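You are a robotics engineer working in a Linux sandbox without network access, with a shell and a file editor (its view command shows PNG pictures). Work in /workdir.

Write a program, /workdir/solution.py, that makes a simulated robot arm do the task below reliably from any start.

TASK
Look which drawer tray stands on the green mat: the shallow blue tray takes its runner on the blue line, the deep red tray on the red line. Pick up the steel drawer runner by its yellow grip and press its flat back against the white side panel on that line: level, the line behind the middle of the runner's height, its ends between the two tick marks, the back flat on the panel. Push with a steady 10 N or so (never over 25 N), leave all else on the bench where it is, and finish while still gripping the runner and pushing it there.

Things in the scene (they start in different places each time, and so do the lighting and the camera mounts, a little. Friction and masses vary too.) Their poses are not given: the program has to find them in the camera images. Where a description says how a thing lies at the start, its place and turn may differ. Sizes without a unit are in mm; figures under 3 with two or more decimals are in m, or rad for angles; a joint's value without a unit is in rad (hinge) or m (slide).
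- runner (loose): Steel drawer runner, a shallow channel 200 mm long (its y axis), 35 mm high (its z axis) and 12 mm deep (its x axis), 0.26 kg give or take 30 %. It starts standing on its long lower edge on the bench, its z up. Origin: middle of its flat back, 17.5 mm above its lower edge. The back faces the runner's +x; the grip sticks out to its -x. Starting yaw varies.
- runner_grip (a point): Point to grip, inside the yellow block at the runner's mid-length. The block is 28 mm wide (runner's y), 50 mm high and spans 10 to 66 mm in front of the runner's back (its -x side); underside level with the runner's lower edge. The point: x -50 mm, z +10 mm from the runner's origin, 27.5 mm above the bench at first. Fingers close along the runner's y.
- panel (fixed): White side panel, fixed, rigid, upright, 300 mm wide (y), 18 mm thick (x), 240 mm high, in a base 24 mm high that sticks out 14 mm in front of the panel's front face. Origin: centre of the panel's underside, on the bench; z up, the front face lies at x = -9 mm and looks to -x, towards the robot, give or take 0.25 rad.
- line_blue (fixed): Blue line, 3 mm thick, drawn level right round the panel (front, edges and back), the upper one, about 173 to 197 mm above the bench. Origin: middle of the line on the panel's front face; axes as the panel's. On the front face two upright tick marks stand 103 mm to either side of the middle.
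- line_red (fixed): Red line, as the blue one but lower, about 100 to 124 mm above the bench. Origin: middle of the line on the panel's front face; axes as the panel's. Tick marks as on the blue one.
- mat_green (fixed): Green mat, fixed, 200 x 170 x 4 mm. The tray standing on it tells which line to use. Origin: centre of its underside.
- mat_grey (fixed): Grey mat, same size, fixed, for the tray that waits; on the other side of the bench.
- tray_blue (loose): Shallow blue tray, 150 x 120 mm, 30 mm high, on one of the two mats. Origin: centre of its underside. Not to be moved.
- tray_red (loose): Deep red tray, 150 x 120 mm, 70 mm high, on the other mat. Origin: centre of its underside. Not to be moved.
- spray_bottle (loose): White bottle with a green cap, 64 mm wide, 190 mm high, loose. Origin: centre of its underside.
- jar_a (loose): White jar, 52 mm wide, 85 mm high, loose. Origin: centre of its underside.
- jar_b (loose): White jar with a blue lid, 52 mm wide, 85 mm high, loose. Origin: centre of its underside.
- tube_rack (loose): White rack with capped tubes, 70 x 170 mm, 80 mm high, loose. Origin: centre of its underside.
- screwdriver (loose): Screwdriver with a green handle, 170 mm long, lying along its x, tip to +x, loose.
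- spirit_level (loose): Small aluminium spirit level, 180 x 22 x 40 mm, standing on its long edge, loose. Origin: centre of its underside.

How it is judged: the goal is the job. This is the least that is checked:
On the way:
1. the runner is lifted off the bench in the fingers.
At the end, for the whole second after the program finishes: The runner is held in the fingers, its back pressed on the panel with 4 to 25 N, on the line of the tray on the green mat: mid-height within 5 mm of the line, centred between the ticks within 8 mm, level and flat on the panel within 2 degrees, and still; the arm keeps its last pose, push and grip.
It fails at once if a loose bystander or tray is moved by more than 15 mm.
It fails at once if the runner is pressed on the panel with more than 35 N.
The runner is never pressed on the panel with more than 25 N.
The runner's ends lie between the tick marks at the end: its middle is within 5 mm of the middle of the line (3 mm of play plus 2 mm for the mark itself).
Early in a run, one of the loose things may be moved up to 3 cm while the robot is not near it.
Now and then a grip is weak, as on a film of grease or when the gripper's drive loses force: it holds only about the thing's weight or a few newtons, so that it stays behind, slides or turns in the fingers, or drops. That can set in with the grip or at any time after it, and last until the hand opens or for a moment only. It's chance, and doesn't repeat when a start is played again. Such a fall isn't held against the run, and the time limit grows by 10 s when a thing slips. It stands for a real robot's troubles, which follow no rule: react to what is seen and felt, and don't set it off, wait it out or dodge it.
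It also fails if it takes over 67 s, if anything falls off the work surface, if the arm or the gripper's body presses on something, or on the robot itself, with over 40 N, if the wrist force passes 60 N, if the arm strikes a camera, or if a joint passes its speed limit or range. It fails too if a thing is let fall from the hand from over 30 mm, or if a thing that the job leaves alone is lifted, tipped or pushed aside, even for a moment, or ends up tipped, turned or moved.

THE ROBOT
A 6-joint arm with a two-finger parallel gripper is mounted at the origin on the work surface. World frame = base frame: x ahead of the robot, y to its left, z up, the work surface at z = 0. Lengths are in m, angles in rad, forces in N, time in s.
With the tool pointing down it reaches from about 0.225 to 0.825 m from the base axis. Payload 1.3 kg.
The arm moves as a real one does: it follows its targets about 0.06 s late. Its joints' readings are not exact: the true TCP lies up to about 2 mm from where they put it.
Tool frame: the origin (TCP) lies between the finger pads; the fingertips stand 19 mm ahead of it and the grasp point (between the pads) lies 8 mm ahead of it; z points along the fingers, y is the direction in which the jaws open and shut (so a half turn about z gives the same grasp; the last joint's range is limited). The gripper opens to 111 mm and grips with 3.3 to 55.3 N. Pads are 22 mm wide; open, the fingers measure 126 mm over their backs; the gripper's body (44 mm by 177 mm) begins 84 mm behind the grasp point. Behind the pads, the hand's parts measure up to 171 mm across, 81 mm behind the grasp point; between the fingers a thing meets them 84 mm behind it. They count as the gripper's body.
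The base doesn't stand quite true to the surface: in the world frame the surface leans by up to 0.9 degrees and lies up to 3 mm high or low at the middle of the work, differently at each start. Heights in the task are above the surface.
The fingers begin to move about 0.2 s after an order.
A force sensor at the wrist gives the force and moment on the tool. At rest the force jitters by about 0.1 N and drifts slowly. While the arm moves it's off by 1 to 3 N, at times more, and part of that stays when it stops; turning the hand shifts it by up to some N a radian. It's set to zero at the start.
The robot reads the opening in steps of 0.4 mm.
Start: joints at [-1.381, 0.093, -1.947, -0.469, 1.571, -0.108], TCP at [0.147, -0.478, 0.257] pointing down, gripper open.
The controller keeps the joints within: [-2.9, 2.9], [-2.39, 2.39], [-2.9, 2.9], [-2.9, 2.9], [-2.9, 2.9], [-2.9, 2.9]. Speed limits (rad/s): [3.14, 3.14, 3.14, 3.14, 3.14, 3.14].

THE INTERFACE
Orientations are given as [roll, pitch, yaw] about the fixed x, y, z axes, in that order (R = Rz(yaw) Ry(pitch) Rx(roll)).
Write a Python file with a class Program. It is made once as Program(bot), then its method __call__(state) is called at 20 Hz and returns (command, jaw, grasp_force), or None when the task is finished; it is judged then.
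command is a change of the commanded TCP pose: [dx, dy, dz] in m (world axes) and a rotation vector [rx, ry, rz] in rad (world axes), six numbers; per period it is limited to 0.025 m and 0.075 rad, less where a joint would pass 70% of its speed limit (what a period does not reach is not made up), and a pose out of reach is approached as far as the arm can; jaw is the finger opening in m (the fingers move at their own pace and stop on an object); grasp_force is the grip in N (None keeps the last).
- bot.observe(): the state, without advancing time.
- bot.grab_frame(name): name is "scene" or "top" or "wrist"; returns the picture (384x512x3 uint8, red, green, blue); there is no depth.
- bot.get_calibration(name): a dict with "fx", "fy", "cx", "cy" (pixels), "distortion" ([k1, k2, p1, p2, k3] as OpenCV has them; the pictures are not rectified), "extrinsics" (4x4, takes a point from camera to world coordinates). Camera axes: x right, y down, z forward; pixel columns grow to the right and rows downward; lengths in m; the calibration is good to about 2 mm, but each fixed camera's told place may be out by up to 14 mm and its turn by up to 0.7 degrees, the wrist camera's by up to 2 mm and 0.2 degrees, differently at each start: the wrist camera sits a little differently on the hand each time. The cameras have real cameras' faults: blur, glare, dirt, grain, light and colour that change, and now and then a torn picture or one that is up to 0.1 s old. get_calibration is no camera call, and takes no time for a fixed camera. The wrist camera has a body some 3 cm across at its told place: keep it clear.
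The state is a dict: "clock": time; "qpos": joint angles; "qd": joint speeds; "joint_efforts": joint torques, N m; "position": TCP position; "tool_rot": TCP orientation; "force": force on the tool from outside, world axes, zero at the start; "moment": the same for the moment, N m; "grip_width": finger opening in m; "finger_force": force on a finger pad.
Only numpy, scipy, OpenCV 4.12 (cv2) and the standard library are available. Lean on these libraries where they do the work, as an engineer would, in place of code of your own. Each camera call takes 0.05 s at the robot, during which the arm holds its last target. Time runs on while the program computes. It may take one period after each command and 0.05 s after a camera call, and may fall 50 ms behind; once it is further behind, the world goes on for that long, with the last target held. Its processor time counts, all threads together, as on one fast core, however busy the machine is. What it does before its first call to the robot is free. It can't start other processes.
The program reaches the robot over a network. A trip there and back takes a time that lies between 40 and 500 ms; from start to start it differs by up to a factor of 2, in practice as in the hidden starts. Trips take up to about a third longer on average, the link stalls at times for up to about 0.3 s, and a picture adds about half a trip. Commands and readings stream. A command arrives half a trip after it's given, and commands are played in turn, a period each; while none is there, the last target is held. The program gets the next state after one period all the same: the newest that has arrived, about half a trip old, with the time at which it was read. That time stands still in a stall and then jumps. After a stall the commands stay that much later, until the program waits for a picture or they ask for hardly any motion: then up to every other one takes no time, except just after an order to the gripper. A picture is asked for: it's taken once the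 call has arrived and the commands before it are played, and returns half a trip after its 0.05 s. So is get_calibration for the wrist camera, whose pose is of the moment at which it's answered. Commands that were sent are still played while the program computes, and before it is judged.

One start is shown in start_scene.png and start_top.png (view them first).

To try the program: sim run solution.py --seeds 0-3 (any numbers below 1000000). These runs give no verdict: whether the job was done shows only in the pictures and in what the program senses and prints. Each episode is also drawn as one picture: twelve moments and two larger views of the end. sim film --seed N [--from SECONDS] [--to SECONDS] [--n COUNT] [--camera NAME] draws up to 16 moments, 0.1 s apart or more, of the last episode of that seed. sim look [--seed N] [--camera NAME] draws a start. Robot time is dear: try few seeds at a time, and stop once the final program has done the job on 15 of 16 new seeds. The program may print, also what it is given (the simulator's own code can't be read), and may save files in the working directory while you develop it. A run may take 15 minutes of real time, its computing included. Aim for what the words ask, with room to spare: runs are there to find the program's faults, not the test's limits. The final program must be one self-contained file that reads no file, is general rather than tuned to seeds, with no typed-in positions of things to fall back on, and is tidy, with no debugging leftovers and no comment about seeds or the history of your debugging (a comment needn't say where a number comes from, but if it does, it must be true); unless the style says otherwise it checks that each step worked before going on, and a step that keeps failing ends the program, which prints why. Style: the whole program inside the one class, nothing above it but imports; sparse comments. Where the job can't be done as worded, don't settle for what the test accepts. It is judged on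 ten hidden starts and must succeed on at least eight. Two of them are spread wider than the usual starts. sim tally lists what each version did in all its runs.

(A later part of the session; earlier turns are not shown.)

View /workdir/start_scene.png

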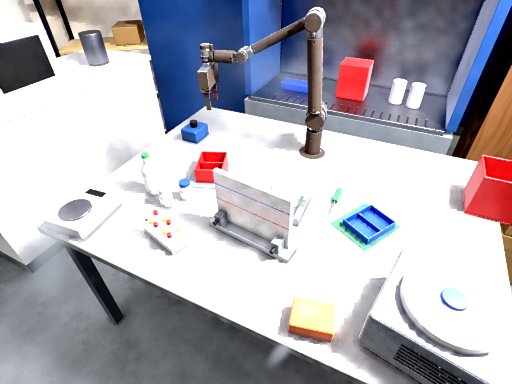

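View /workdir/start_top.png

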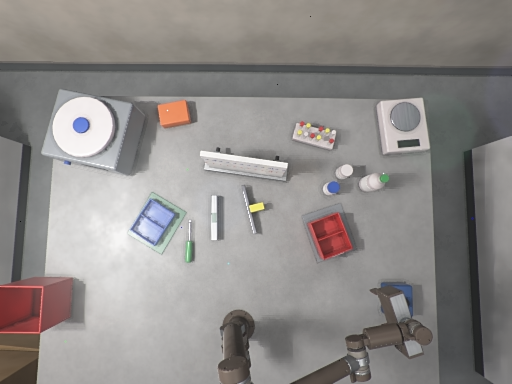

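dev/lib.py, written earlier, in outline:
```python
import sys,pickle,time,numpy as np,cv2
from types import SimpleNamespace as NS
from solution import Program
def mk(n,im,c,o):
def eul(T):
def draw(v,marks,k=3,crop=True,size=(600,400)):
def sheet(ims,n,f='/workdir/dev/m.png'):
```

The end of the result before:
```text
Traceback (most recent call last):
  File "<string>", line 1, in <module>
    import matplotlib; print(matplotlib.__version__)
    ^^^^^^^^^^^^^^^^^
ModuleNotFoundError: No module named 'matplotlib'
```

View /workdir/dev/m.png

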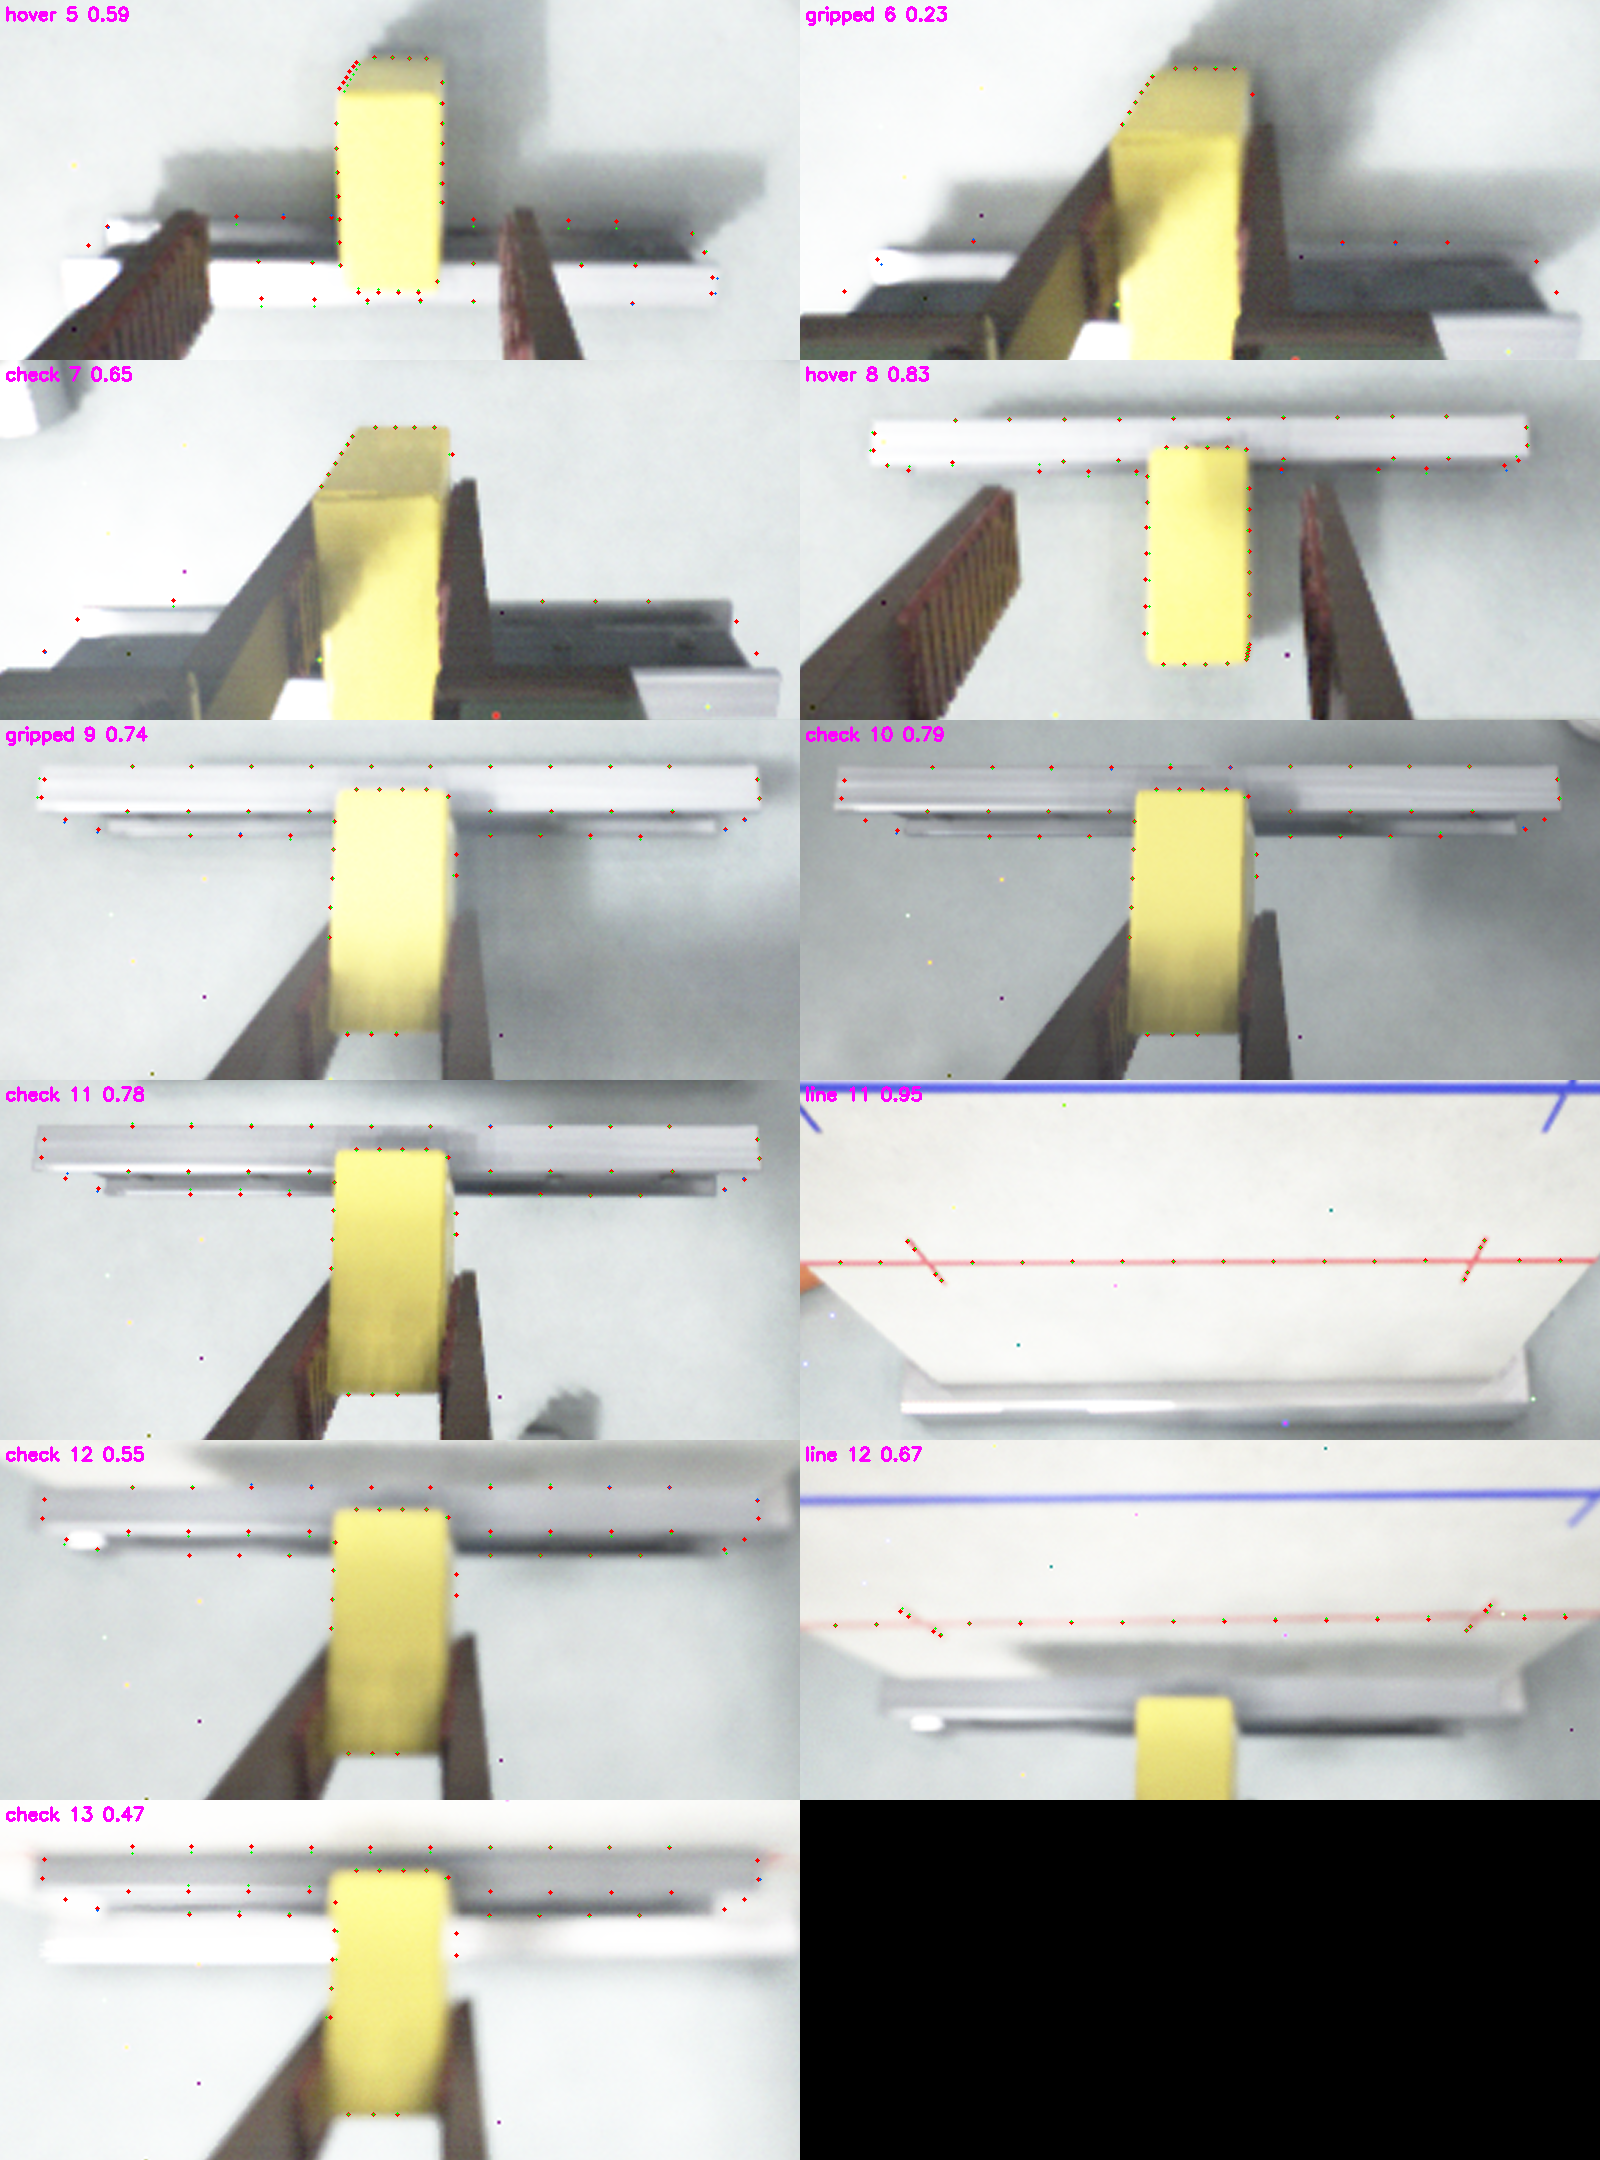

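```bash
cd /workdir/dev; cat > ts.py <<'E'
from lib import *
np.set_printoptions(precision=2,suppress=True,linewidth=200,floatmode='fixed')
L=load(sys.argv[1]); t0,t1,k=float(sys.argv[2]),float(sys.argv[3]),int(sys.argv[4])
for st,T,jaw in L.log[::k]:
    if t0<=st['clock']<=t1 and T is not None:
        P.state=st; d=P.difference(T,P.tool())
        print(f"{st['clock']:.2f}",(T[:3,3]*1000).round(1),'err',d[:3]*1000,np.degrees(d[3:]),'F',st['force'],'M',st['moment']*100,f"{jaw*1000:.0f} {st['grip_width']*1000:.1f} {st['finger_force']:.0f}")
E
python3 ts.py 0 6.3 12 2; echo; python3 ts.py 0 15.5 21 3; echo;  python3 ts.py 0 29.5 38 2
```

```text
6.30 [ 586.00 -218.70  150.30] err [-5.92  7.64 86.29] [-1.40 -4.56 -0.69] F [-3.53 -2.36 -0.52] M [ 5.34 12.59  0.93] 62 87.2 0
6.40 [ 588.70 -220.80  127.40] err [-3.97  6.65 70.55] [-1.05 -3.77 -0.54] F [-2.05 -0.01 -2.19] M [ 3.19 10.03  0.76] 62 71.4 0
6.50 [ 589.60 -221.50  119.80] err [-1.12  4.21 41.23] [-0.52 -2.27 -0.29] F [-3.52 -1.23 -2.24] M [-0.84  3.12  0.80] 62 63.3 0
6.60 [ 589.70 -221.50  119.30] err [-0.76  3.12 13.24] [ 0.09 -0.63 -0.07] F [-2.21 -1.19 -2.86] M [-0.83  4.88  1.49] 62 62.1 0
6.70 [ 589.70 -221.50  119.30] err [-0.20  2.45  2.83] [ 0.26 -0.16  0.03] F [-0.69 -0.12 -1.20] M [2.48 3.32 0.81] 62 62.1 0
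6.80 [ 589.70 -221.50  119.30] err [0.39 1.65 2.58] [ 0.22 -0.30  0.01] F [-1.88 -0.16 -0.79] M [1.64 6.57 1.51] 62 62.1 0
6.90 [ 589.70 -221.50  119.30] err [0.08 0.90 2.50] [ 0.17 -0.28 -0.03] F [-2.04 -0.01 -0.43] M [1.24 5.64 1.48] 62 62.1 0
7.00 [ 589.20 -221.80  120.40] err [0.51 0.53 1.39] [-0.03 -0.13  0.05] F [-1.66 -0.01 -0.38] M [2.10 5.30 2.22] 62 62.1 0
7.32 [ 589.20 -221.80  118.10] err [ 0.01 -0.09  2.34] [0.00 0.00 0.01] F [-1.70  0.03 -0.79] M [3.01 5.66 0.23] 62 62.1 0
7.42 [ 589.10 -221.80  111.20] err [ 0.49 -0.27  9.49] [-0.02 -0.07  0.04] F [-1.95 -0.01 -0.62] M [1.18 5.35 2.61] 62 62.1 0
7.52 [ 588.90 -221.90  100.60] err [ 1.42 -0.57 18.95] [-0.07 -0.22  0.10] F [-1.52  0.01 -0.54] M [2.35 6.63 0.77] 62 62.1 0
7.62 [ 588.80 -222.00   89.30] err [ 3.66 -1.55 26.24] [-0.20 -0.53  0.15] F [-1.32 -0.27 -0.67] M [-0.17  3.69  0.94] 62 62.1 0
7.72 [ 588.60 -222.00   77.90] err [ 3.52 -1.41 27.14] [-0.16 -0.48  0.18] F [-1.71  0.33 -0.89] M [1.11 5.31 1.55] 62 62.1 0
7.82 [ 588.50 -222.10   66.50] err [ 2.03 -0.49 25.09] [ 0.02 -0.24  0.16] F [-1.37  0.49 -1.16] M [2.16 8.03 1.21] 62 62.1 0
7.92 [ 588.30 -222.10   55.10] err [ 1.60 -0.22 24.64] [ 0.04 -0.20  0.15] F [-1.80  1.47  0.28] M [2.38 5.63 0.93] 62 62.1 0
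8.02 [ 588.10 -222.20   43.90] err [ 1.17 -0.06 24.14] [ 0.05 -0.15  0.14] F [-2.06 -0.84 -1.04] M [2.54 5.83 2.02] 62 62.1 0
8.12 [ 588.00 -222.20   34.80] err [ 0.96  0.03 21.75] [ 0.05 -0.12  0.13] F [-2.12  0.11 -0.23] M [ 1.82  6.28 -0.51] 62 62.1 0
8.22 [ 587.90 -222.30   30.40] err [ 0.72  0.19 14.82] [ 0.07 -0.09  0.09] F [-2.35  0.27 -0.39] M [1.91 5.82 1.28] 62 62.1 0
8.32 [ 587.90 -222.30   29.50] err [0.27 0.52 5.78] [ 0.15 -0.02  0.05] F [-1.93 -0.71 -0.82] M [1.15 5.45 2.54] 62 62.1 0
8.42 [ 587.90 -222.30   29.50] err [0.13 0.55 0.66] [0.14 0.00 0.03] F [-2.03 -0.31 -0.80] M [1.86 5.99 1.30] 62 62.1 0
8.52 [ 587.90 -222.30   29.50] err [0.43 0.17 0.06] [ 0.05 -0.06  0.02] F [-1.78 -0.04 -0.72] M [2.29 5.18 0.52] 0 62.1 0
8.62 [ 587.90 -222.30   29.50] err [0.44 0.05 0.12] [ 0.01 -0.07  0.02] F [-1.65 -0.55 -0.84] M [1.43 5.86 0.87] 0 62.1 0
8.72 [ 587.90 -222.30   29.50] err [ 0.48 -0.02  0.20] [-0.01 -0.07  0.02] F [-1.57 -0.27 -0.43] M [2.17 4.78 1.27] 0 62.1 0
8.82 [ 587.90 -222.30   29.50] err [ 0.37 -0.07  0.10] [-0.02 -0.05  0.01] F [-1.73 -0.14 -0.97] M [2.22 5.27 2.42] 0 59.4 0
8.92 [ 587.90 -222.30   29.50] err [ 0.39 -0.07  0.13] [-0.03 -0.05  0.02] F [-1.74 -0.20 -0.57] M [1.84 6.41 2.90] 0 45.9 0
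9.02 [ 587.90 -222.30   29.50] err [ 0.36 -0.27  0.19] [-0.08 -0.04  0.01] F [-0.64  0.43 -0.89] M [-7.76 -3.98  1.05] 0 30.5 1
9.12 [ 587.90 -222.30   29.50] err [ 0.35 -0.30  0.21] [-0.02 -0.07  0.22] F [-1.80 -0.37 -0.33] M [6.00 2.16 0.54] 0 27.8 55
9.22 [ 587.90 -222.30   29.50] err [ 0.36 -0.32  0.21] [-0.02 -0.06  0.22] F [-1.73 -0.29 -0.70] M [3.47 6.34 1.33] 0 27.8 55
9.32 [ 587.90 -222.30   29.50] err [ 0.36 -0.32  0.20] [-0.02 -0.07  0.22] F [-1.75 -0.09 -0.32] M [8.45 8.40 2.12] 0 27.8 55
9.42 [ 587.90 -222.30   29.50] err [ 0.36 -0.32  0.21] [-0.02 -0.07  0.22] F [-1.66 -0.11 -0.45] M [5.36 6.45 1.19] 0 27.8 55
9.73 [ 587.90 -222.30   30.60] err [ 0.36 -0.32 -0.87] [-0.02 -0.07  0.22] F [-1.71 -0.09 -0.45] M [5.01 6.53 2.03] 0 27.8 55
9.83 [ 587.90 -222.30   36.50] err [ 0.36 -0.32 -6.76] [-0.02 -0.07  0.22] F [-1.72 -0.19 -0.37] M [6.57 5.78 2.10] 0 27.8 55
9.93 [ 587.90 -222.30   48.50] err [  0.34  -0.32 -18.74] [-0.01 -0.05  0.21] F [-1.62 -0.19 -0.24] M [ 1.35 -1.19  2.39] 0 27.8 55
10.03 [ 587.90 -222.30   63.30] err [ -1.98   0.51 -33.33] [0.22 0.50 0.11] F [-1.30  0.90 -3.67] M [-3.70 -7.96  2.49] 0 27.8 55
10.13 [ 587.90 -222.30   78.30] err [ -4.41   1.85 -40.70] [0.45 0.98 0.08] F [-1.16  0.70 -5.88] M [ 1.19 -1.84  2.09] 0 27.8 55
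10.23 [ 587.90 -222.30   93.30] err [ -4.61   1.81 -39.89] [0.37 0.84 0.07] F [-3.12  0.74 -2.74] M [-2.21 -3.81  1.15] 0 27.8 55
10.33 [ 587.90 -222.30  108.30] err [ -5.23   2.18 -40.53] [0.43 0.93 0.07] F [-1.11 -0.52 -3.80] M [-1.20 -3.26  0.42] 0 27.8 55
10.43 [ 587.90 -222.30  122.20] err [ -4.96   2.06 -39.24] [0.41 0.90 0.08] F [-1.10  0.27 -2.75] M [-0.24 -3.47  1.16] 0 27.8 55
10.53 [ 587.90 -222.30  131.30] err [ -4.93   1.94 -33.50] [0.41 0.91 0.07] F [-1.23 -0.78 -2.32] M [-2.79  0.06  0.66] 0 27.8 55
10.63 [ 587.90 -222.30  134.30] err [ -4.52   1.91 -22.15] [0.39 0.85 0.08] F [-0.56 -1.60 -2.57] M [ 0.57 -2.64  0.17] 0 27.8 55
10.73 [ 587.90 -222.30  134.50] err [ -3.65   1.36 -11.11] [0.30 0.69 0.05] F [-1.27 -0.92 -2.24] M [-1.52 -0.92  0.93] 0 27.8 55
10.83 [ 587.90 -222.30  134.50] err [-2.07  0.67 -4.57] [0.17 0.40 0.03] F [-1.81 -0.62 -2.60] M [ 0.75 -3.04  0.54] 0 27.8 55
10.93 [ 587.90 -222.30  134.50] err [-1.63  0.46 -3.17] [0.14 0.34 0.01] F [-1.64 -0.27 -3.12] M [ 0.59 -2.01 -0.82] 0 27.8 55
11.03 [ 587.90 -222.30  134.50] err [-1.26  0.20 -2.46] [0.10 0.27 0.00] F [-1.57 -0.49 -3.05] M [ 1.27 -0.86  1.23] 0 27.8 55
11.13 [ 587.70 -222.50  134.10] err [-0.37  0.27 -0.98] [0.05 0.10 0.10] F [-1.87 -0.43 -3.05] M [-0.55 -3.94  1.12] 0 27.8 55
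11.50 [ 586.60 -222.30  134.20] err [ 1.25 -0.24  0.17] [-0.01 -0.02  1.50] F [-1.95 -0.21 -3.58] M [-1.00 -0.90  2.34] 0 27.8 55
11.60 [ 583.40 -221.70  134.40] err [ 4.43 -0.87  0.07] [-0.02 -0.02  5.64] F [-2.03 -0.22 -3.28] M [-0.15  0.76  1.22] 0 27.8 55
11.70 [ 578.50 -220.80  134.70] err [ 9.31 -1.84  0.69] [-0.07 -0.08 10.91] F [-1.95 -0.79 -3.06] M [-0.26 -1.12  0.11] 0 27.8 55
11.80 [ 573.30 -219.80  135.00] err [14.14 -2.77  3.32] [-0.24 -0.35 14.54] F [-1.36 -0.15 -2.38] M [ 1.27 -6.09  1.98] 0 27.8 55
11.90 [ 568.00 -218.80  135.30] err [14.90 -3.10  3.61] [-0.29 -0.33 15.43] F [-0.58 -0.80 -3.11] M [-0.82 -1.89  0.28] 0 27.8 55
12.00 [ 562.80 -217.80  135.60] err [14.85 -3.04  3.45] [-0.29 -0.30 15.43] F [-0.65 -0.91 -4.07] M [-0.93 -1.93 -0.62] 0 27.8 55

15.50 [ 467.00 -199.80   48.00] err [ 0.56 -0.36  1.02] [-0.05  0.02 -0.03] F [ 1.15 -2.72 -2.85] M [-5.05  3.68  1.97] 0 27.8 55
15.65 [ 467.00 -199.80   47.10] err [ 0.40 -0.24  1.56] [-0.02  0.05 -0.02] F [ 1.43 -2.83 -3.09] M [-3.83  1.66  3.55] 0 27.8 55
15.80 [ 467.00 -199.80   46.20] err [ 0.38 -0.21  1.84] [-0.01  0.06 -0.02] F [ 1.35 -2.35 -3.06] M [-5.86  2.56  0.19] 0 27.8 55
15.95 [ 467.00 -199.80   45.30] err [ 0.30 -0.17  1.72] [ 0.00  0.08 -0.02] F [ 1.24 -2.19 -3.08] M [-5.88  3.68  1.55] 0 27.8 55
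16.10 [ 467.00 -199.80   44.40] err [ 0.29 -0.16  1.71] [ 0.00  0.08 -0.02] F [ 1.43 -2.29 -2.95] M [-5.19  3.21  2.26] 0 27.8 55
16.25 [ 467.00 -199.80   43.50] err [ 0.30 -0.16  1.72] [ 0.00  0.08 -0.00] F [ 1.33 -2.54 -2.92] M [-3.37  3.25  1.66] 0 27.8 55
16.40 [ 467.00 -199.80   42.60] err [ 0.32 -0.11  1.72] [0.01 0.07 0.00] F [ 0.74 -2.60 -2.76] M [-6.08  3.86  1.65] 0 27.8 55
16.55 [ 467.00 -199.80   41.70] err [ 0.32 -0.10  1.72] [ 0.02  0.07 -0.00] F [ 1.16 -2.21 -2.99] M [-4.69  3.63  2.08] 0 27.8 55
16.70 [ 467.00 -199.80   40.80] err [ 0.32 -0.11  1.72] [ 0.02  0.07 -0.00] F [ 1.05 -2.11 -3.04] M [-2.61  2.15  4.60] 0 27.8 55
16.85 [ 467.00 -199.80   39.90] err [ 0.32 -0.11  1.72] [ 0.01  0.07 -0.00] F [ 1.35 -2.35 -2.91] M [-3.53  3.48  2.51] 0 27.8 55
17.00 [ 467.00 -199.80   39.00] err [ 0.32 -0.11  1.72] [ 0.01  0.07 -0.00] F [ 1.33 -2.60 -3.00] M [-5.56  2.42  0.53] 0 27.8 55
17.15 [ 467.00 -199.80   38.10] err [ 0.32 -0.11  1.72] [ 0.01  0.07 -0.00] F [ 1.19 -2.30 -2.65] M [-4.30  3.49  2.02] 0 27.8 55
17.30 [ 467.00 -199.80   37.20] err [ 0.32 -0.11  1.72] [ 0.01  0.07 -0.00] F [ 1.06 -2.45 -2.99] M [-5.47  1.68  0.34] 0 27.8 55
17.45 [ 467.00 -199.80   36.30] err [ 0.32 -0.11  1.72] [ 0.01  0.07 -0.00] F [ 1.15 -2.71 -3.16] M [-5.72  1.82  1.42] 0 27.8 55
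17.60 [ 467.00 -199.80   35.40] err [ 0.32 -0.12  1.72] [ 0.01  0.07 -0.00] F [ 1.11 -2.64 -3.58] M [-3.34  3.68  2.10] 0 27.8 55
17.75 [ 467.00 -199.80   34.50] err [ 0.32 -0.12  1.72] [ 0.01  0.07 -0.00] F [ 0.95 -2.57 -3.28] M [-5.34  3.10  2.03] 0 27.8 55
17.90 [ 467.00 -199.80   33.60] err [ 0.32 -0.12  1.72] [ 0.01  0.07 -0.00] F [ 1.15 -2.17 -3.28] M [-4.38  2.58  2.99] 0 27.8 55
18.05 [ 467.00 -199.80   32.70] err [ 0.32 -0.12  1.72] [ 0.01  0.07 -0.00] F [ 1.23 -2.44 -2.86] M [-3.66  2.00  1.33] 0 27.8 55
18.20 [ 467.00 -199.80   31.80] err [ 0.32 -0.12  1.72] [ 0.01  0.07 -0.00] F [ 1.17 -2.67 -3.27] M [-7.36  3.52  1.95] 0 27.8 55
18.35 [ 467.00 -199.80   30.90] err [ 0.32 -0.12  1.72] [ 0.01  0.07 -0.00] F [ 1.42 -2.62 -2.90] M [-7.23  4.86  2.35] 0 27.8 55
18.50 [ 467.00 -199.80   30.00] err [1.02 0.56 1.99] [ 0.23 -0.11 -0.00] F [ 1.07 -2.90 -2.29] M [-2.50  1.89  2.85] 0 27.8 55
18.65 [ 467.00 -199.80   29.10] err [1.86 1.48 2.26] [ 0.47 -0.31  0.17] F [ 1.14 -1.97 -1.64] M [15.20 -3.33  4.26] 0 27.8 55
18.80 [ 467.00 -199.80   28.50] err [2.44 1.12 2.71] [ 0.38 -0.43  0.58] F [ 1.25 -1.49  1.26] M [ 45.74 -10.63   3.39] 0 27.8 55
18.95 [ 467.00 -199.80   28.50] err [2.87 0.81 2.49] [ 0.32 -0.51  0.47] F [ 0.49 -1.65  4.88] M [88.09 -2.16 16.20] 0 27.8 55
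19.10 [ 467.00 -199.80   28.50] err [2.77 0.82 2.42] [ 0.31 -0.51  0.37] F [ 0.56 -1.87  5.93] M [96.60 -8.71 12.77] 0 27.8 55
19.25 [ 467.00 -199.80   28.50] err [2.77 0.82 2.43] [ 0.31 -0.51  0.37] F [ 0.45 -1.76  5.99] M [96.50 -7.54 14.61] 0 27.8 55
19.40 [ 467.00 -199.80   28.50] err [2.77 0.82 2.42] [ 0.31 -0.51  0.37] F [ 0.46 -1.92  5.84] M [96.64 -6.74 12.50] 62 27.8 55
19.55 [ 467.00 -199.80   28.50] err [2.78 0.82 2.43] [ 0.30 -0.51  0.37] F [ 0.53 -1.81  5.84] M [94.70 -8.76 12.92] 62 27.8 55
19.70 [ 467.00 -199.80   28.50] err [-2.52 -3.97 -0.09] [-0.90  0.68 -0.22] F [ 0.62 -2.68 -1.56] M [-5.09  1.58  1.38] 62 36.3 0
19.85 [ 467.00 -199.80   28.80] err [-2.49 -4.84 -0.35] [-0.35  0.34 -0.57] F [ 0.81 -2.83 -1.17] M [-7.25 -3.84  2.52] 62 57.9 0
20.00 [ 467.00 -199.80   37.30] err [-2.21 -4.51 -8.75] [-0.34  0.31 -0.53] F [ 1.46 -2.28 -0.63] M [-4.06 -4.61  2.33] 62 61.8 0
20.15 [ 467.00 -199.80   61.60] err [ -3.75  -2.60 -33.89] [ 0.03  0.76 -0.47] F [ 1.54 -3.20 -1.30] M [-5.03 -7.63  2.32] 62 62.1 0
20.30 [ 467.00 -199.80   89.70] err [ -5.52   0.10 -45.89] [ 0.27  1.04 -0.33] F [ 1.26 -1.78 -1.18] M [-4.99 -5.35  1.43] 62 62.1 0
20.45 [ 467.00 -199.80  109.50] err [ -4.87   0.55 -37.71] [ 0.22  0.95 -0.25] F [ 0.55 -1.66 -0.88] M [-5.52 -5.89  3.32] 62 62.1 0
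20.60 [ 467.00 -199.80  113.50] err [ -3.81   0.97 -16.22] [ 0.14  0.81 -0.15] F [ 2.30 -2.52 -0.32] M [-5.42 -5.94  0.96] 62 62.1 0
20.75 [ 467.00 -199.80  113.50] err [-2.29  2.62 -5.13] [ 0.15  0.47 -1.41] F [ 0.57 -2.39 -0.88] M [-6.16 -5.02  2.19] 62 62.1 0
20.90 [ 467.10 -199.80  113.60] err [-1.44  1.65 -2.84] [ 0.11 -0.64 -8.30] F [ 1.03 -2.62 -1.32] M [-7.88 -3.64  0.40] 62 62.1 0

29.55 [542.70 110.00 155.80] err [-14.50 -53.37   1.69] [ 1.08 -0.68  2.77] F [-1.44  0.83 -4.85] M [ 6.55 61.43 -1.82] 0 27.8 55
29.65 [547.10 126.20 156.90] err [-11.86 -42.50   2.24] [ 1.20 -0.59  2.27] F [-1.73  0.53 -5.20] M [10.28 58.04 -0.12] 0 27.8 55
29.75 [548.60 131.60 157.20] err [ -6.69 -22.14   3.44] [ 1.31 -0.48  1.42] F [-1.78  2.31 -2.80] M [18.89 57.45  6.47] 0 27.8 55
29.85 [548.70 131.90 157.20] err [-2.20 -4.09  4.65] [ 1.31 -0.40  0.90] F [-0.62  1.81 -4.46] M [23.38 55.15  7.84] 0 27.8 55
29.95 [548.70 131.90 157.20] err [-0.20  1.47  4.62] [ 0.83 -0.35  0.59] F [-1.22  0.88 -3.80] M [21.41 55.48  5.57] 0 27.8 55
30.05 [548.70 131.90 157.20] err [-0.10  0.48  2.74] [ 0.44 -0.17  0.24] F [-1.18 -0.46 -3.84] M [15.08 58.59 -0.40] 0 27.8 55
30.15 [548.70 131.90 157.20] err [-0.06 -0.04  1.53] [ 0.28 -0.08  0.12] F [-1.67 -0.44 -3.33] M [13.59 55.69 -0.37] 0 27.8 55
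30.15 [549.10 131.90 157.40] err [-0.48 -0.03  1.38] [ 0.25 -0.07  0.09] F [-1.67 -0.44 -3.33] M [13.59 55.69 -0.37] 0 27.8 55
30.71 [554.00 130.70 155.80] err [-5.19  1.35  1.65] [ 0.01 -0.01  0.00] F [-1.28 -0.27 -3.56] M [16.66 56.46  1.32] 0 27.8 55
30.81 [568.70 126.90 151.00] err [-19.66   5.17   6.34] [ 0.11 -0.02  0.03] F [-1.77 -0.34 -3.33] M [13.56 58.88  0.86] 0 27.8 55
30.91 [589.50 121.60 144.30] err [-36.64  11.27  11.79] [ 0.26 -0.04  0.22] F [-2.65 -0.43 -2.93] M [20.25 67.42  2.30] 0 27.8 55
31.01 [604.30 117.80 139.60] err [-38.12  12.38  12.24] [ 0.18 -0.04  0.32] F [-2.86  0.72 -3.50] M [16.41 62.94 -1.71] 0 27.8 55
31.11 [609.10 116.50 138.00] err [-22.84   8.21   7.03] [ 0.03 -0.01  0.23] F [-1.33 -0.91 -3.93] M [16.19 53.53  0.13] 0 27.8 55
31.21 [609.50 116.50 137.90] err [-7.04  2.39  1.57] [-0.08  0.04  0.00] F [-0.03 -0.01 -3.30] M [18.46 49.03  3.13] 0 27.8 55
31.31 [609.50 116.50 137.90] err [ 0.03 -4.30 -0.42] [-0.21  0.03 -0.49] F [-0.15 -0.81 -4.79] M [ 7.98 50.01 -4.64] 0 27.8 55
31.41 [609.50 116.50 137.90] err [ 0.42 -1.55 -0.38] [ 0.32 -0.03 -0.63] F [-1.34  0.40 -3.24] M [33.76 56.64 10.70] 0 27.8 55
31.51 [609.50 116.50 137.90] err [-0.33  1.85 -0.38] [-0.06  0.00  0.10] F [-1.67 -0.74 -2.93] M [ 7.09 53.43 -2.51] 0 27.8 55
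31.61 [609.70 116.00 137.50] err [-0.71  2.55 -0.13] [-0.23  0.08  0.66] F [-2.15 -1.01 -3.39] M [ 9.86 63.56 -5.30] 0 27.8 55
31.98 [610.60 115.70 137.50] err [-1.25  1.35  0.05] [-0.00 -0.01  0.08] F [-1.31 -0.10 -3.54] M [17.05 57.14 -0.74] 0 27.8 55
32.08 [613.50 115.00 137.40] err [-4.40  3.07  0.04] [0.06 0.00 0.10] F [-1.30 -0.13 -3.55] M [17.03 58.06 -0.00] 0 27.8 55
32.18 [618.00 113.90 137.30] err [-8.50  5.34  0.44] [0.11 0.02 0.31] F [-1.62  0.37 -3.59] M [24.53 61.36  3.72] 0 27.8 55
32.28 [622.70 112.70 137.20] err [-10.02   5.72   1.96] [ 0.05 -0.15  0.36] F [-1.26 -0.05 -3.70] M [20.26 56.15  2.58] 0 27.8 55
32.38 [626.60 111.70 137.00] err [-9.60  4.79  1.47] [-0.03 -0.08  0.36] F [-1.30 -0.52 -3.36] M [16.33 56.85  1.03] 0 27.8 55
32.48 [628.40 111.30 137.00] err [-6.55  3.06  1.11] [-0.13 -0.05  0.37] F [-1.27  0.38 -2.67] M [17.08 57.01  0.06] 0 27.8 55
32.58 [628.80 111.20 137.00] err [-2.76  1.30  0.78] [-0.25 -0.02  0.40] F [-1.23 -0.37 -3.49] M [16.07 55.46 -0.64] 0 27.8 55
32.68 [628.80 111.20 137.00] err [-0.57  0.34  0.55] [-0.29  0.00  0.43] F [-1.32 -0.47 -3.26] M [15.06 54.09  0.73] 0 27.8 55
32.78 [628.80 111.20 137.00] err [-0.11  0.19  0.40] [-0.29  0.02  0.46] F [-1.51 -0.45 -3.12] M [16.59 57.68  0.38] 0 27.8 55
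32.88 [628.80 111.20 137.00] err [-0.12  0.26  0.37] [-0.28  0.03  0.48] F [-1.54 -0.44 -3.29] M [17.16 58.46  0.72] 0 27.8 55
32.98 [628.80 111.20 137.00] err [-0.13  0.24  0.36] [-0.28  0.03  0.48] F [-1.70 -0.36 -3.23] M [17.41 57.75 -0.57] 0 27.8 55
33.08 [628.80 111.20 137.00] err [-0.12  0.28  0.38] [-0.28  0.03  0.49] F [-1.60 -0.33 -3.19] M [16.72 58.81  0.65] 0 27.8 55
33.18 [628.80 111.20 137.00] err [-0.13  0.27  0.37] [-0.28  0.03  0.49] F [-1.54 -0.23 -3.13] M [15.84 57.74  0.98] 0 27.8 55
33.28 [628.80 111.20 137.00] err [-0.13  0.26  0.36] [-0.28  0.04  0.49] F [-1.59 -0.25 -3.26] M [16.13 57.17  0.51] 0 27.8 55
33.38 [628.80 111.20 137.00] err [-0.12  0.28  0.37] [-0.28  0.03  0.50] F [-1.59 -0.26 -3.29] M [18.46 58.71  0.11] 0 27.8 55
33.48 [629.00 111.10 137.00] err [-0.36  0.32  0.36] [-0.28  0.04  0.50] F [-1.53 -0.20 -3.26] M [17.07 58.92  0.57] 0 27.8 55
33.58 [629.20 111.10 137.00] err [-0.59  0.40  0.37] [-0.28  0.04  0.50] F [-1.64 -0.28 -3.23] M [17.27 58.02  0.63] 0 27.8 55
33.68 [629.50 111.00 137.00] err [-0.76  0.53  0.38] [-0.27  0.04  0.51] F [-1.53 -0.35 -3.35] M [16.57 60.46  0.61] 0 27.8 55
33.78 [629.70 110.90 137.00] err [-0.48  0.66  0.91] [-0.26 -0.03  0.52] F [-1.30 -0.43 -3.24] M [16.20 55.05  1.59] 0 27.8 55
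33.88 [629.90 110.90 137.00] err [-0.54  0.82  0.54] [-0.26  0.01  0.54] F [-1.31 -0.52 -3.20] M [17.77 56.65  1.45] 0 27.8 55
33.98 [630.20 110.80 137.00] err [-0.72  0.81  0.16] [-0.29  0.06  0.53] F [-1.59 -0.54 -3.26] M [14.60 58.14 -0.35] 0 27.8 55
34.08 [630.40 110.70 137.00] err [-0.64  0.76  0.27] [-0.28  0.04  0.53] F [-1.51 -0.45 -3.07] M [17.64 57.12 -0.44] 0 27.8 55
34.18 [630.60 110.70 137.00] err [-0.58  0.37  0.30] [-0.29  0.04  0.49] F [-1.61 -0.41 -3.47] M [18.08 58.39  1.41] 0 27.8 55
34.28 [630.90 110.60 137.00] err [-0.58  0.38  0.33] [-0.27  0.04  0.50] F [-1.60 -0.33 -3.31] M [16.00 57.32  1.01] 0 27.8 55
34.38 [631.10 110.60 137.00] err [-0.58  0.36  0.36] [-0.27  0.03  0.50] F [-1.51 -0.50 -3.33] M [18.15 56.43  1.35] 0 27.8 55
34.48 [631.30 110.50 137.00] err [-0.59  0.39  0.37] [-0.28  0.03  0.50] F [-1.39 -0.41 -3.43] M [16.48 57.31  0.06] 0 27.8 55
34.58 [631.60 110.40 137.00] err [-0.59  0.41  0.38] [-0.28  0.03  0.50] F [-1.49 -0.57 -3.43] M [17.31 57.86 -0.33] 0 27.8 55
34.68 [631.80 110.40 137.00] err [-0.60  0.49  0.38] [-0.27  0.03  0.51] F [-1.41 -0.39 -3.20] M [16.96 56.88  1.34] 0 27.8 55
34.78 [632.00 110.30 137.00] err [-0.61  0.49  0.38] [-0.27  0.03  0.51] F [-1.29 -0.23 -3.25] M [15.81 57.83  0.29] 0 27.8 55
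34.88 [632.30 110.20 137.00] err [-0.61  0.49  0.39] [-0.28  0.03  0.51] F [-1.46 -0.11 -3.23] M [16.37 55.89 -0.17] 0 27.8 55
34.98 [632.50 110.20 137.00] err [-0.61  0.48  0.39] [-0.28  0.03  0.51] F [-1.41 -0.46 -3.53] M [17.87 57.68 -0.51] 0 27.8 55
35.08 [632.70 110.10 137.00] err [-0.61  0.53  0.38] [-0.27  0.03  0.51] F [-1.20 -0.50 -3.47] M [17.46 57.45 -0.18] 0 27.8 55
35.18 [632.90 110.10 137.00] err [-0.61  0.51  0.38] [-0.27  0.03  0.51] F [-1.44 -0.32 -3.41] M [15.61 58.19  0.08] 0 27.8 55
35.28 [633.20 110.00 137.00] err [-0.61  0.50  0.39] [-0.28  0.03  0.51] F [-1.59 -0.28 -3.39] M [17.17 57.29  0.21] 0 27.8 55
35.38 [633.40 109.90 137.00] err [-0.61  0.48  0.39] [-0.28  0.03  0.51] F [-1.32 -0.33 -3.44] M [16.69 57.41  0.37] 0 27.8 55
35.48 [633.60 109.90 137.00] err [-0.61  0.50  0.39] [-0.27  0.03  0.51] F [-1.57 -0.57 -3.47] M [17.14 57.41  0.24] 0 27.8 55
35.58 [633.90 109.80 137.00] err [-0.61  0.52  0.38] [-0.27  0.03  0.51] F [-1.27 -0.65 -3.52] M [17.24 58.29  0.12] 0 27.8 55
35.68 [634.10 109.70 137.00] err [-0.61  0.49  0.39] [-0.28  0.03  0.51] F [-1.41 -0.56 -3.65] M [17.09 57.49 -2.82] 0 27.8 55
35.78 [634.30 109.70 137.00] err [-0.61  0.49  0.39] [-0.28  0.03  0.51] F [-1.38 -0.46 -3.63] M [15.70 56.56  0.12] 0 27.8 55
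35.88 [634.60 109.60 137.00] err [-0.60  0.47  0.39] [-0.28  0.03  0.50] F [-1.72 -0.62 -3.44] M [16.07 57.57  0.11] 0 27.8 55
35.98 [634.80 109.50 137.00] err [-0.63  0.54  0.36] [-0.29  0.04  0.57] F [-1.58 -0.49 -3.31] M [17.72 58.80  1.02] 0 27.8 55
36.08 [635.00 109.50 137.00] err [-0.63  0.54  0.36] [-0.36  0.06  0.71] F [-1.65 -0.35 -3.16] M [17.27 58.30  0.86] 0 27.8 55
36.18 [635.30 109.40 137.00] err [-0.62  0.52  0.38] [-0.43  0.08  0.85] F [-1.65 -0.42 -3.40] M [17.49 58.13  1.13] 0 27.8 55
36.28 [635.50 109.40 137.00] err [-0.63  0.52  0.36] [-0.48  0.10  0.97] F [-1.80 -0.51 -3.41] M [16.28 62.06  2.00] 0 27.8 55
36.38 [635.70 109.30 137.00] err [-0.90  0.89  0.06] [-0.38  0.13  0.89] F [-2.53 -0.25 -3.64] M [18.72 71.76  8.68] 0 27.8 55
36.48 [636.00 109.20 137.00] err [-1.12  1.13 -0.13] [-0.33  0.15  0.85] F [-2.90 -0.15 -3.47] M [19.36 82.18 12.15] 0 27.8 55
36.58 [636.20 109.20 137.00] err [-1.29  1.36 -0.30] [-0.30  0.18  0.84] F [-3.77 -0.01 -3.25] M [22.85 93.48 16.23] 0 27.8 55
36.68 [636.20 109.20 137.00] err [-1.20  1.55 -0.46] [-0.27  0.20  0.84] F [-4.61 -0.05 -3.47] M [ 23.01 102.77  21.61] 0 27.8 55
36.78 [636.20 109.20 137.00] err [-1.11  1.75 -0.60] [-0.24  0.22  0.84] F [-5.35  0.14 -3.37] M [ 22.37 115.94  26.76] 0 27.8 55
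36.88 [636.20 109.20 137.00] err [-1.10  1.83 -0.65] [-0.22  0.22  0.82] F [-5.75  0.15 -3.34] M [ 24.31 123.96  28.97] 0 27.8 55
36.98 [636.20 109.20 137.00] err [-1.06  1.81 -0.68] [-0.19  0.23  0.83] F [-6.07  0.57 -3.28] M [ 29.44 134.56  36.75] 0 27.8 55
37.08 [636.20 109.20 137.00] err [-1.05  1.80 -0.68] [-0.19  0.24  0.82] F [-6.80  0.60 -3.37] M [ 33.85 142.23  41.67] 0 27.8 55
37.18 [636.20 109.20 137.00] err [-1.04  1.79 -0.68] [-0.19  0.24  0.82] F [-6.82  0.71 -3.33] M [ 32.56 143.31  44.09] 0 27.8 55
37.28 [636.50 109.10 137.00] err [-1.33  1.87 -0.68] [-0.19  0.24  0.82] F [-6.80  0.74 -3.38] M [ 32.45 142.37  42.87] 0 27.8 55
37.38 [636.50 109.10 137.00] err [-1.33  1.87 -0.68] [-0.19  0.24  0.82] F [-6.77  0.64 -3.32] M [ 34.09 143.05  42.24] 0 27.8 55
37.48 [636.50 109.10 137.00] err [-1.29  1.84 -0.67] [-0.21  0.24  0.84] F [-7.67  0.31 -3.25] M [ 30.85 155.91  41.35] 0 27.8 55
37.58 [636.50 109.10 137.00] err [-1.30  1.84 -0.66] [-0.21  0.24  0.84] F [-7.58  0.40 -3.28] M [ 30.96 157.29  42.43] 0 27.8 55
37.68 [636.50 109.10 137.00] err [-1.30  1.84 -0.67] [-0.21  0.24  0.84] F [-7.62  0.39 -3.25] M [ 30.69 155.92  42.22] 0 27.8 55
37.78 [636.50 109.10 137.00] err [-1.30  1.84 -0.66] [-0.21  0.24  0.84] F [-7.58  0.34 -3.23] M [ 30.01 155.58  42.26] 0 27.8 55
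37.88 [636.80 109.00 137.00] err [-1.59  1.92 -0.67] [-0.21  0.24  0.83] F [-7.72  0.36 -3.21] M [ 30.82 157.22  42.46] 0 27.8 55
37.98 [636.80 109.00 137.00] err [-1.59  1.92 -0.67] [-0.21  0.24  0.83] F [-7.55  0.32 -3.24] M [ 30.52 156.14  42.36] 0 27.8 55
```

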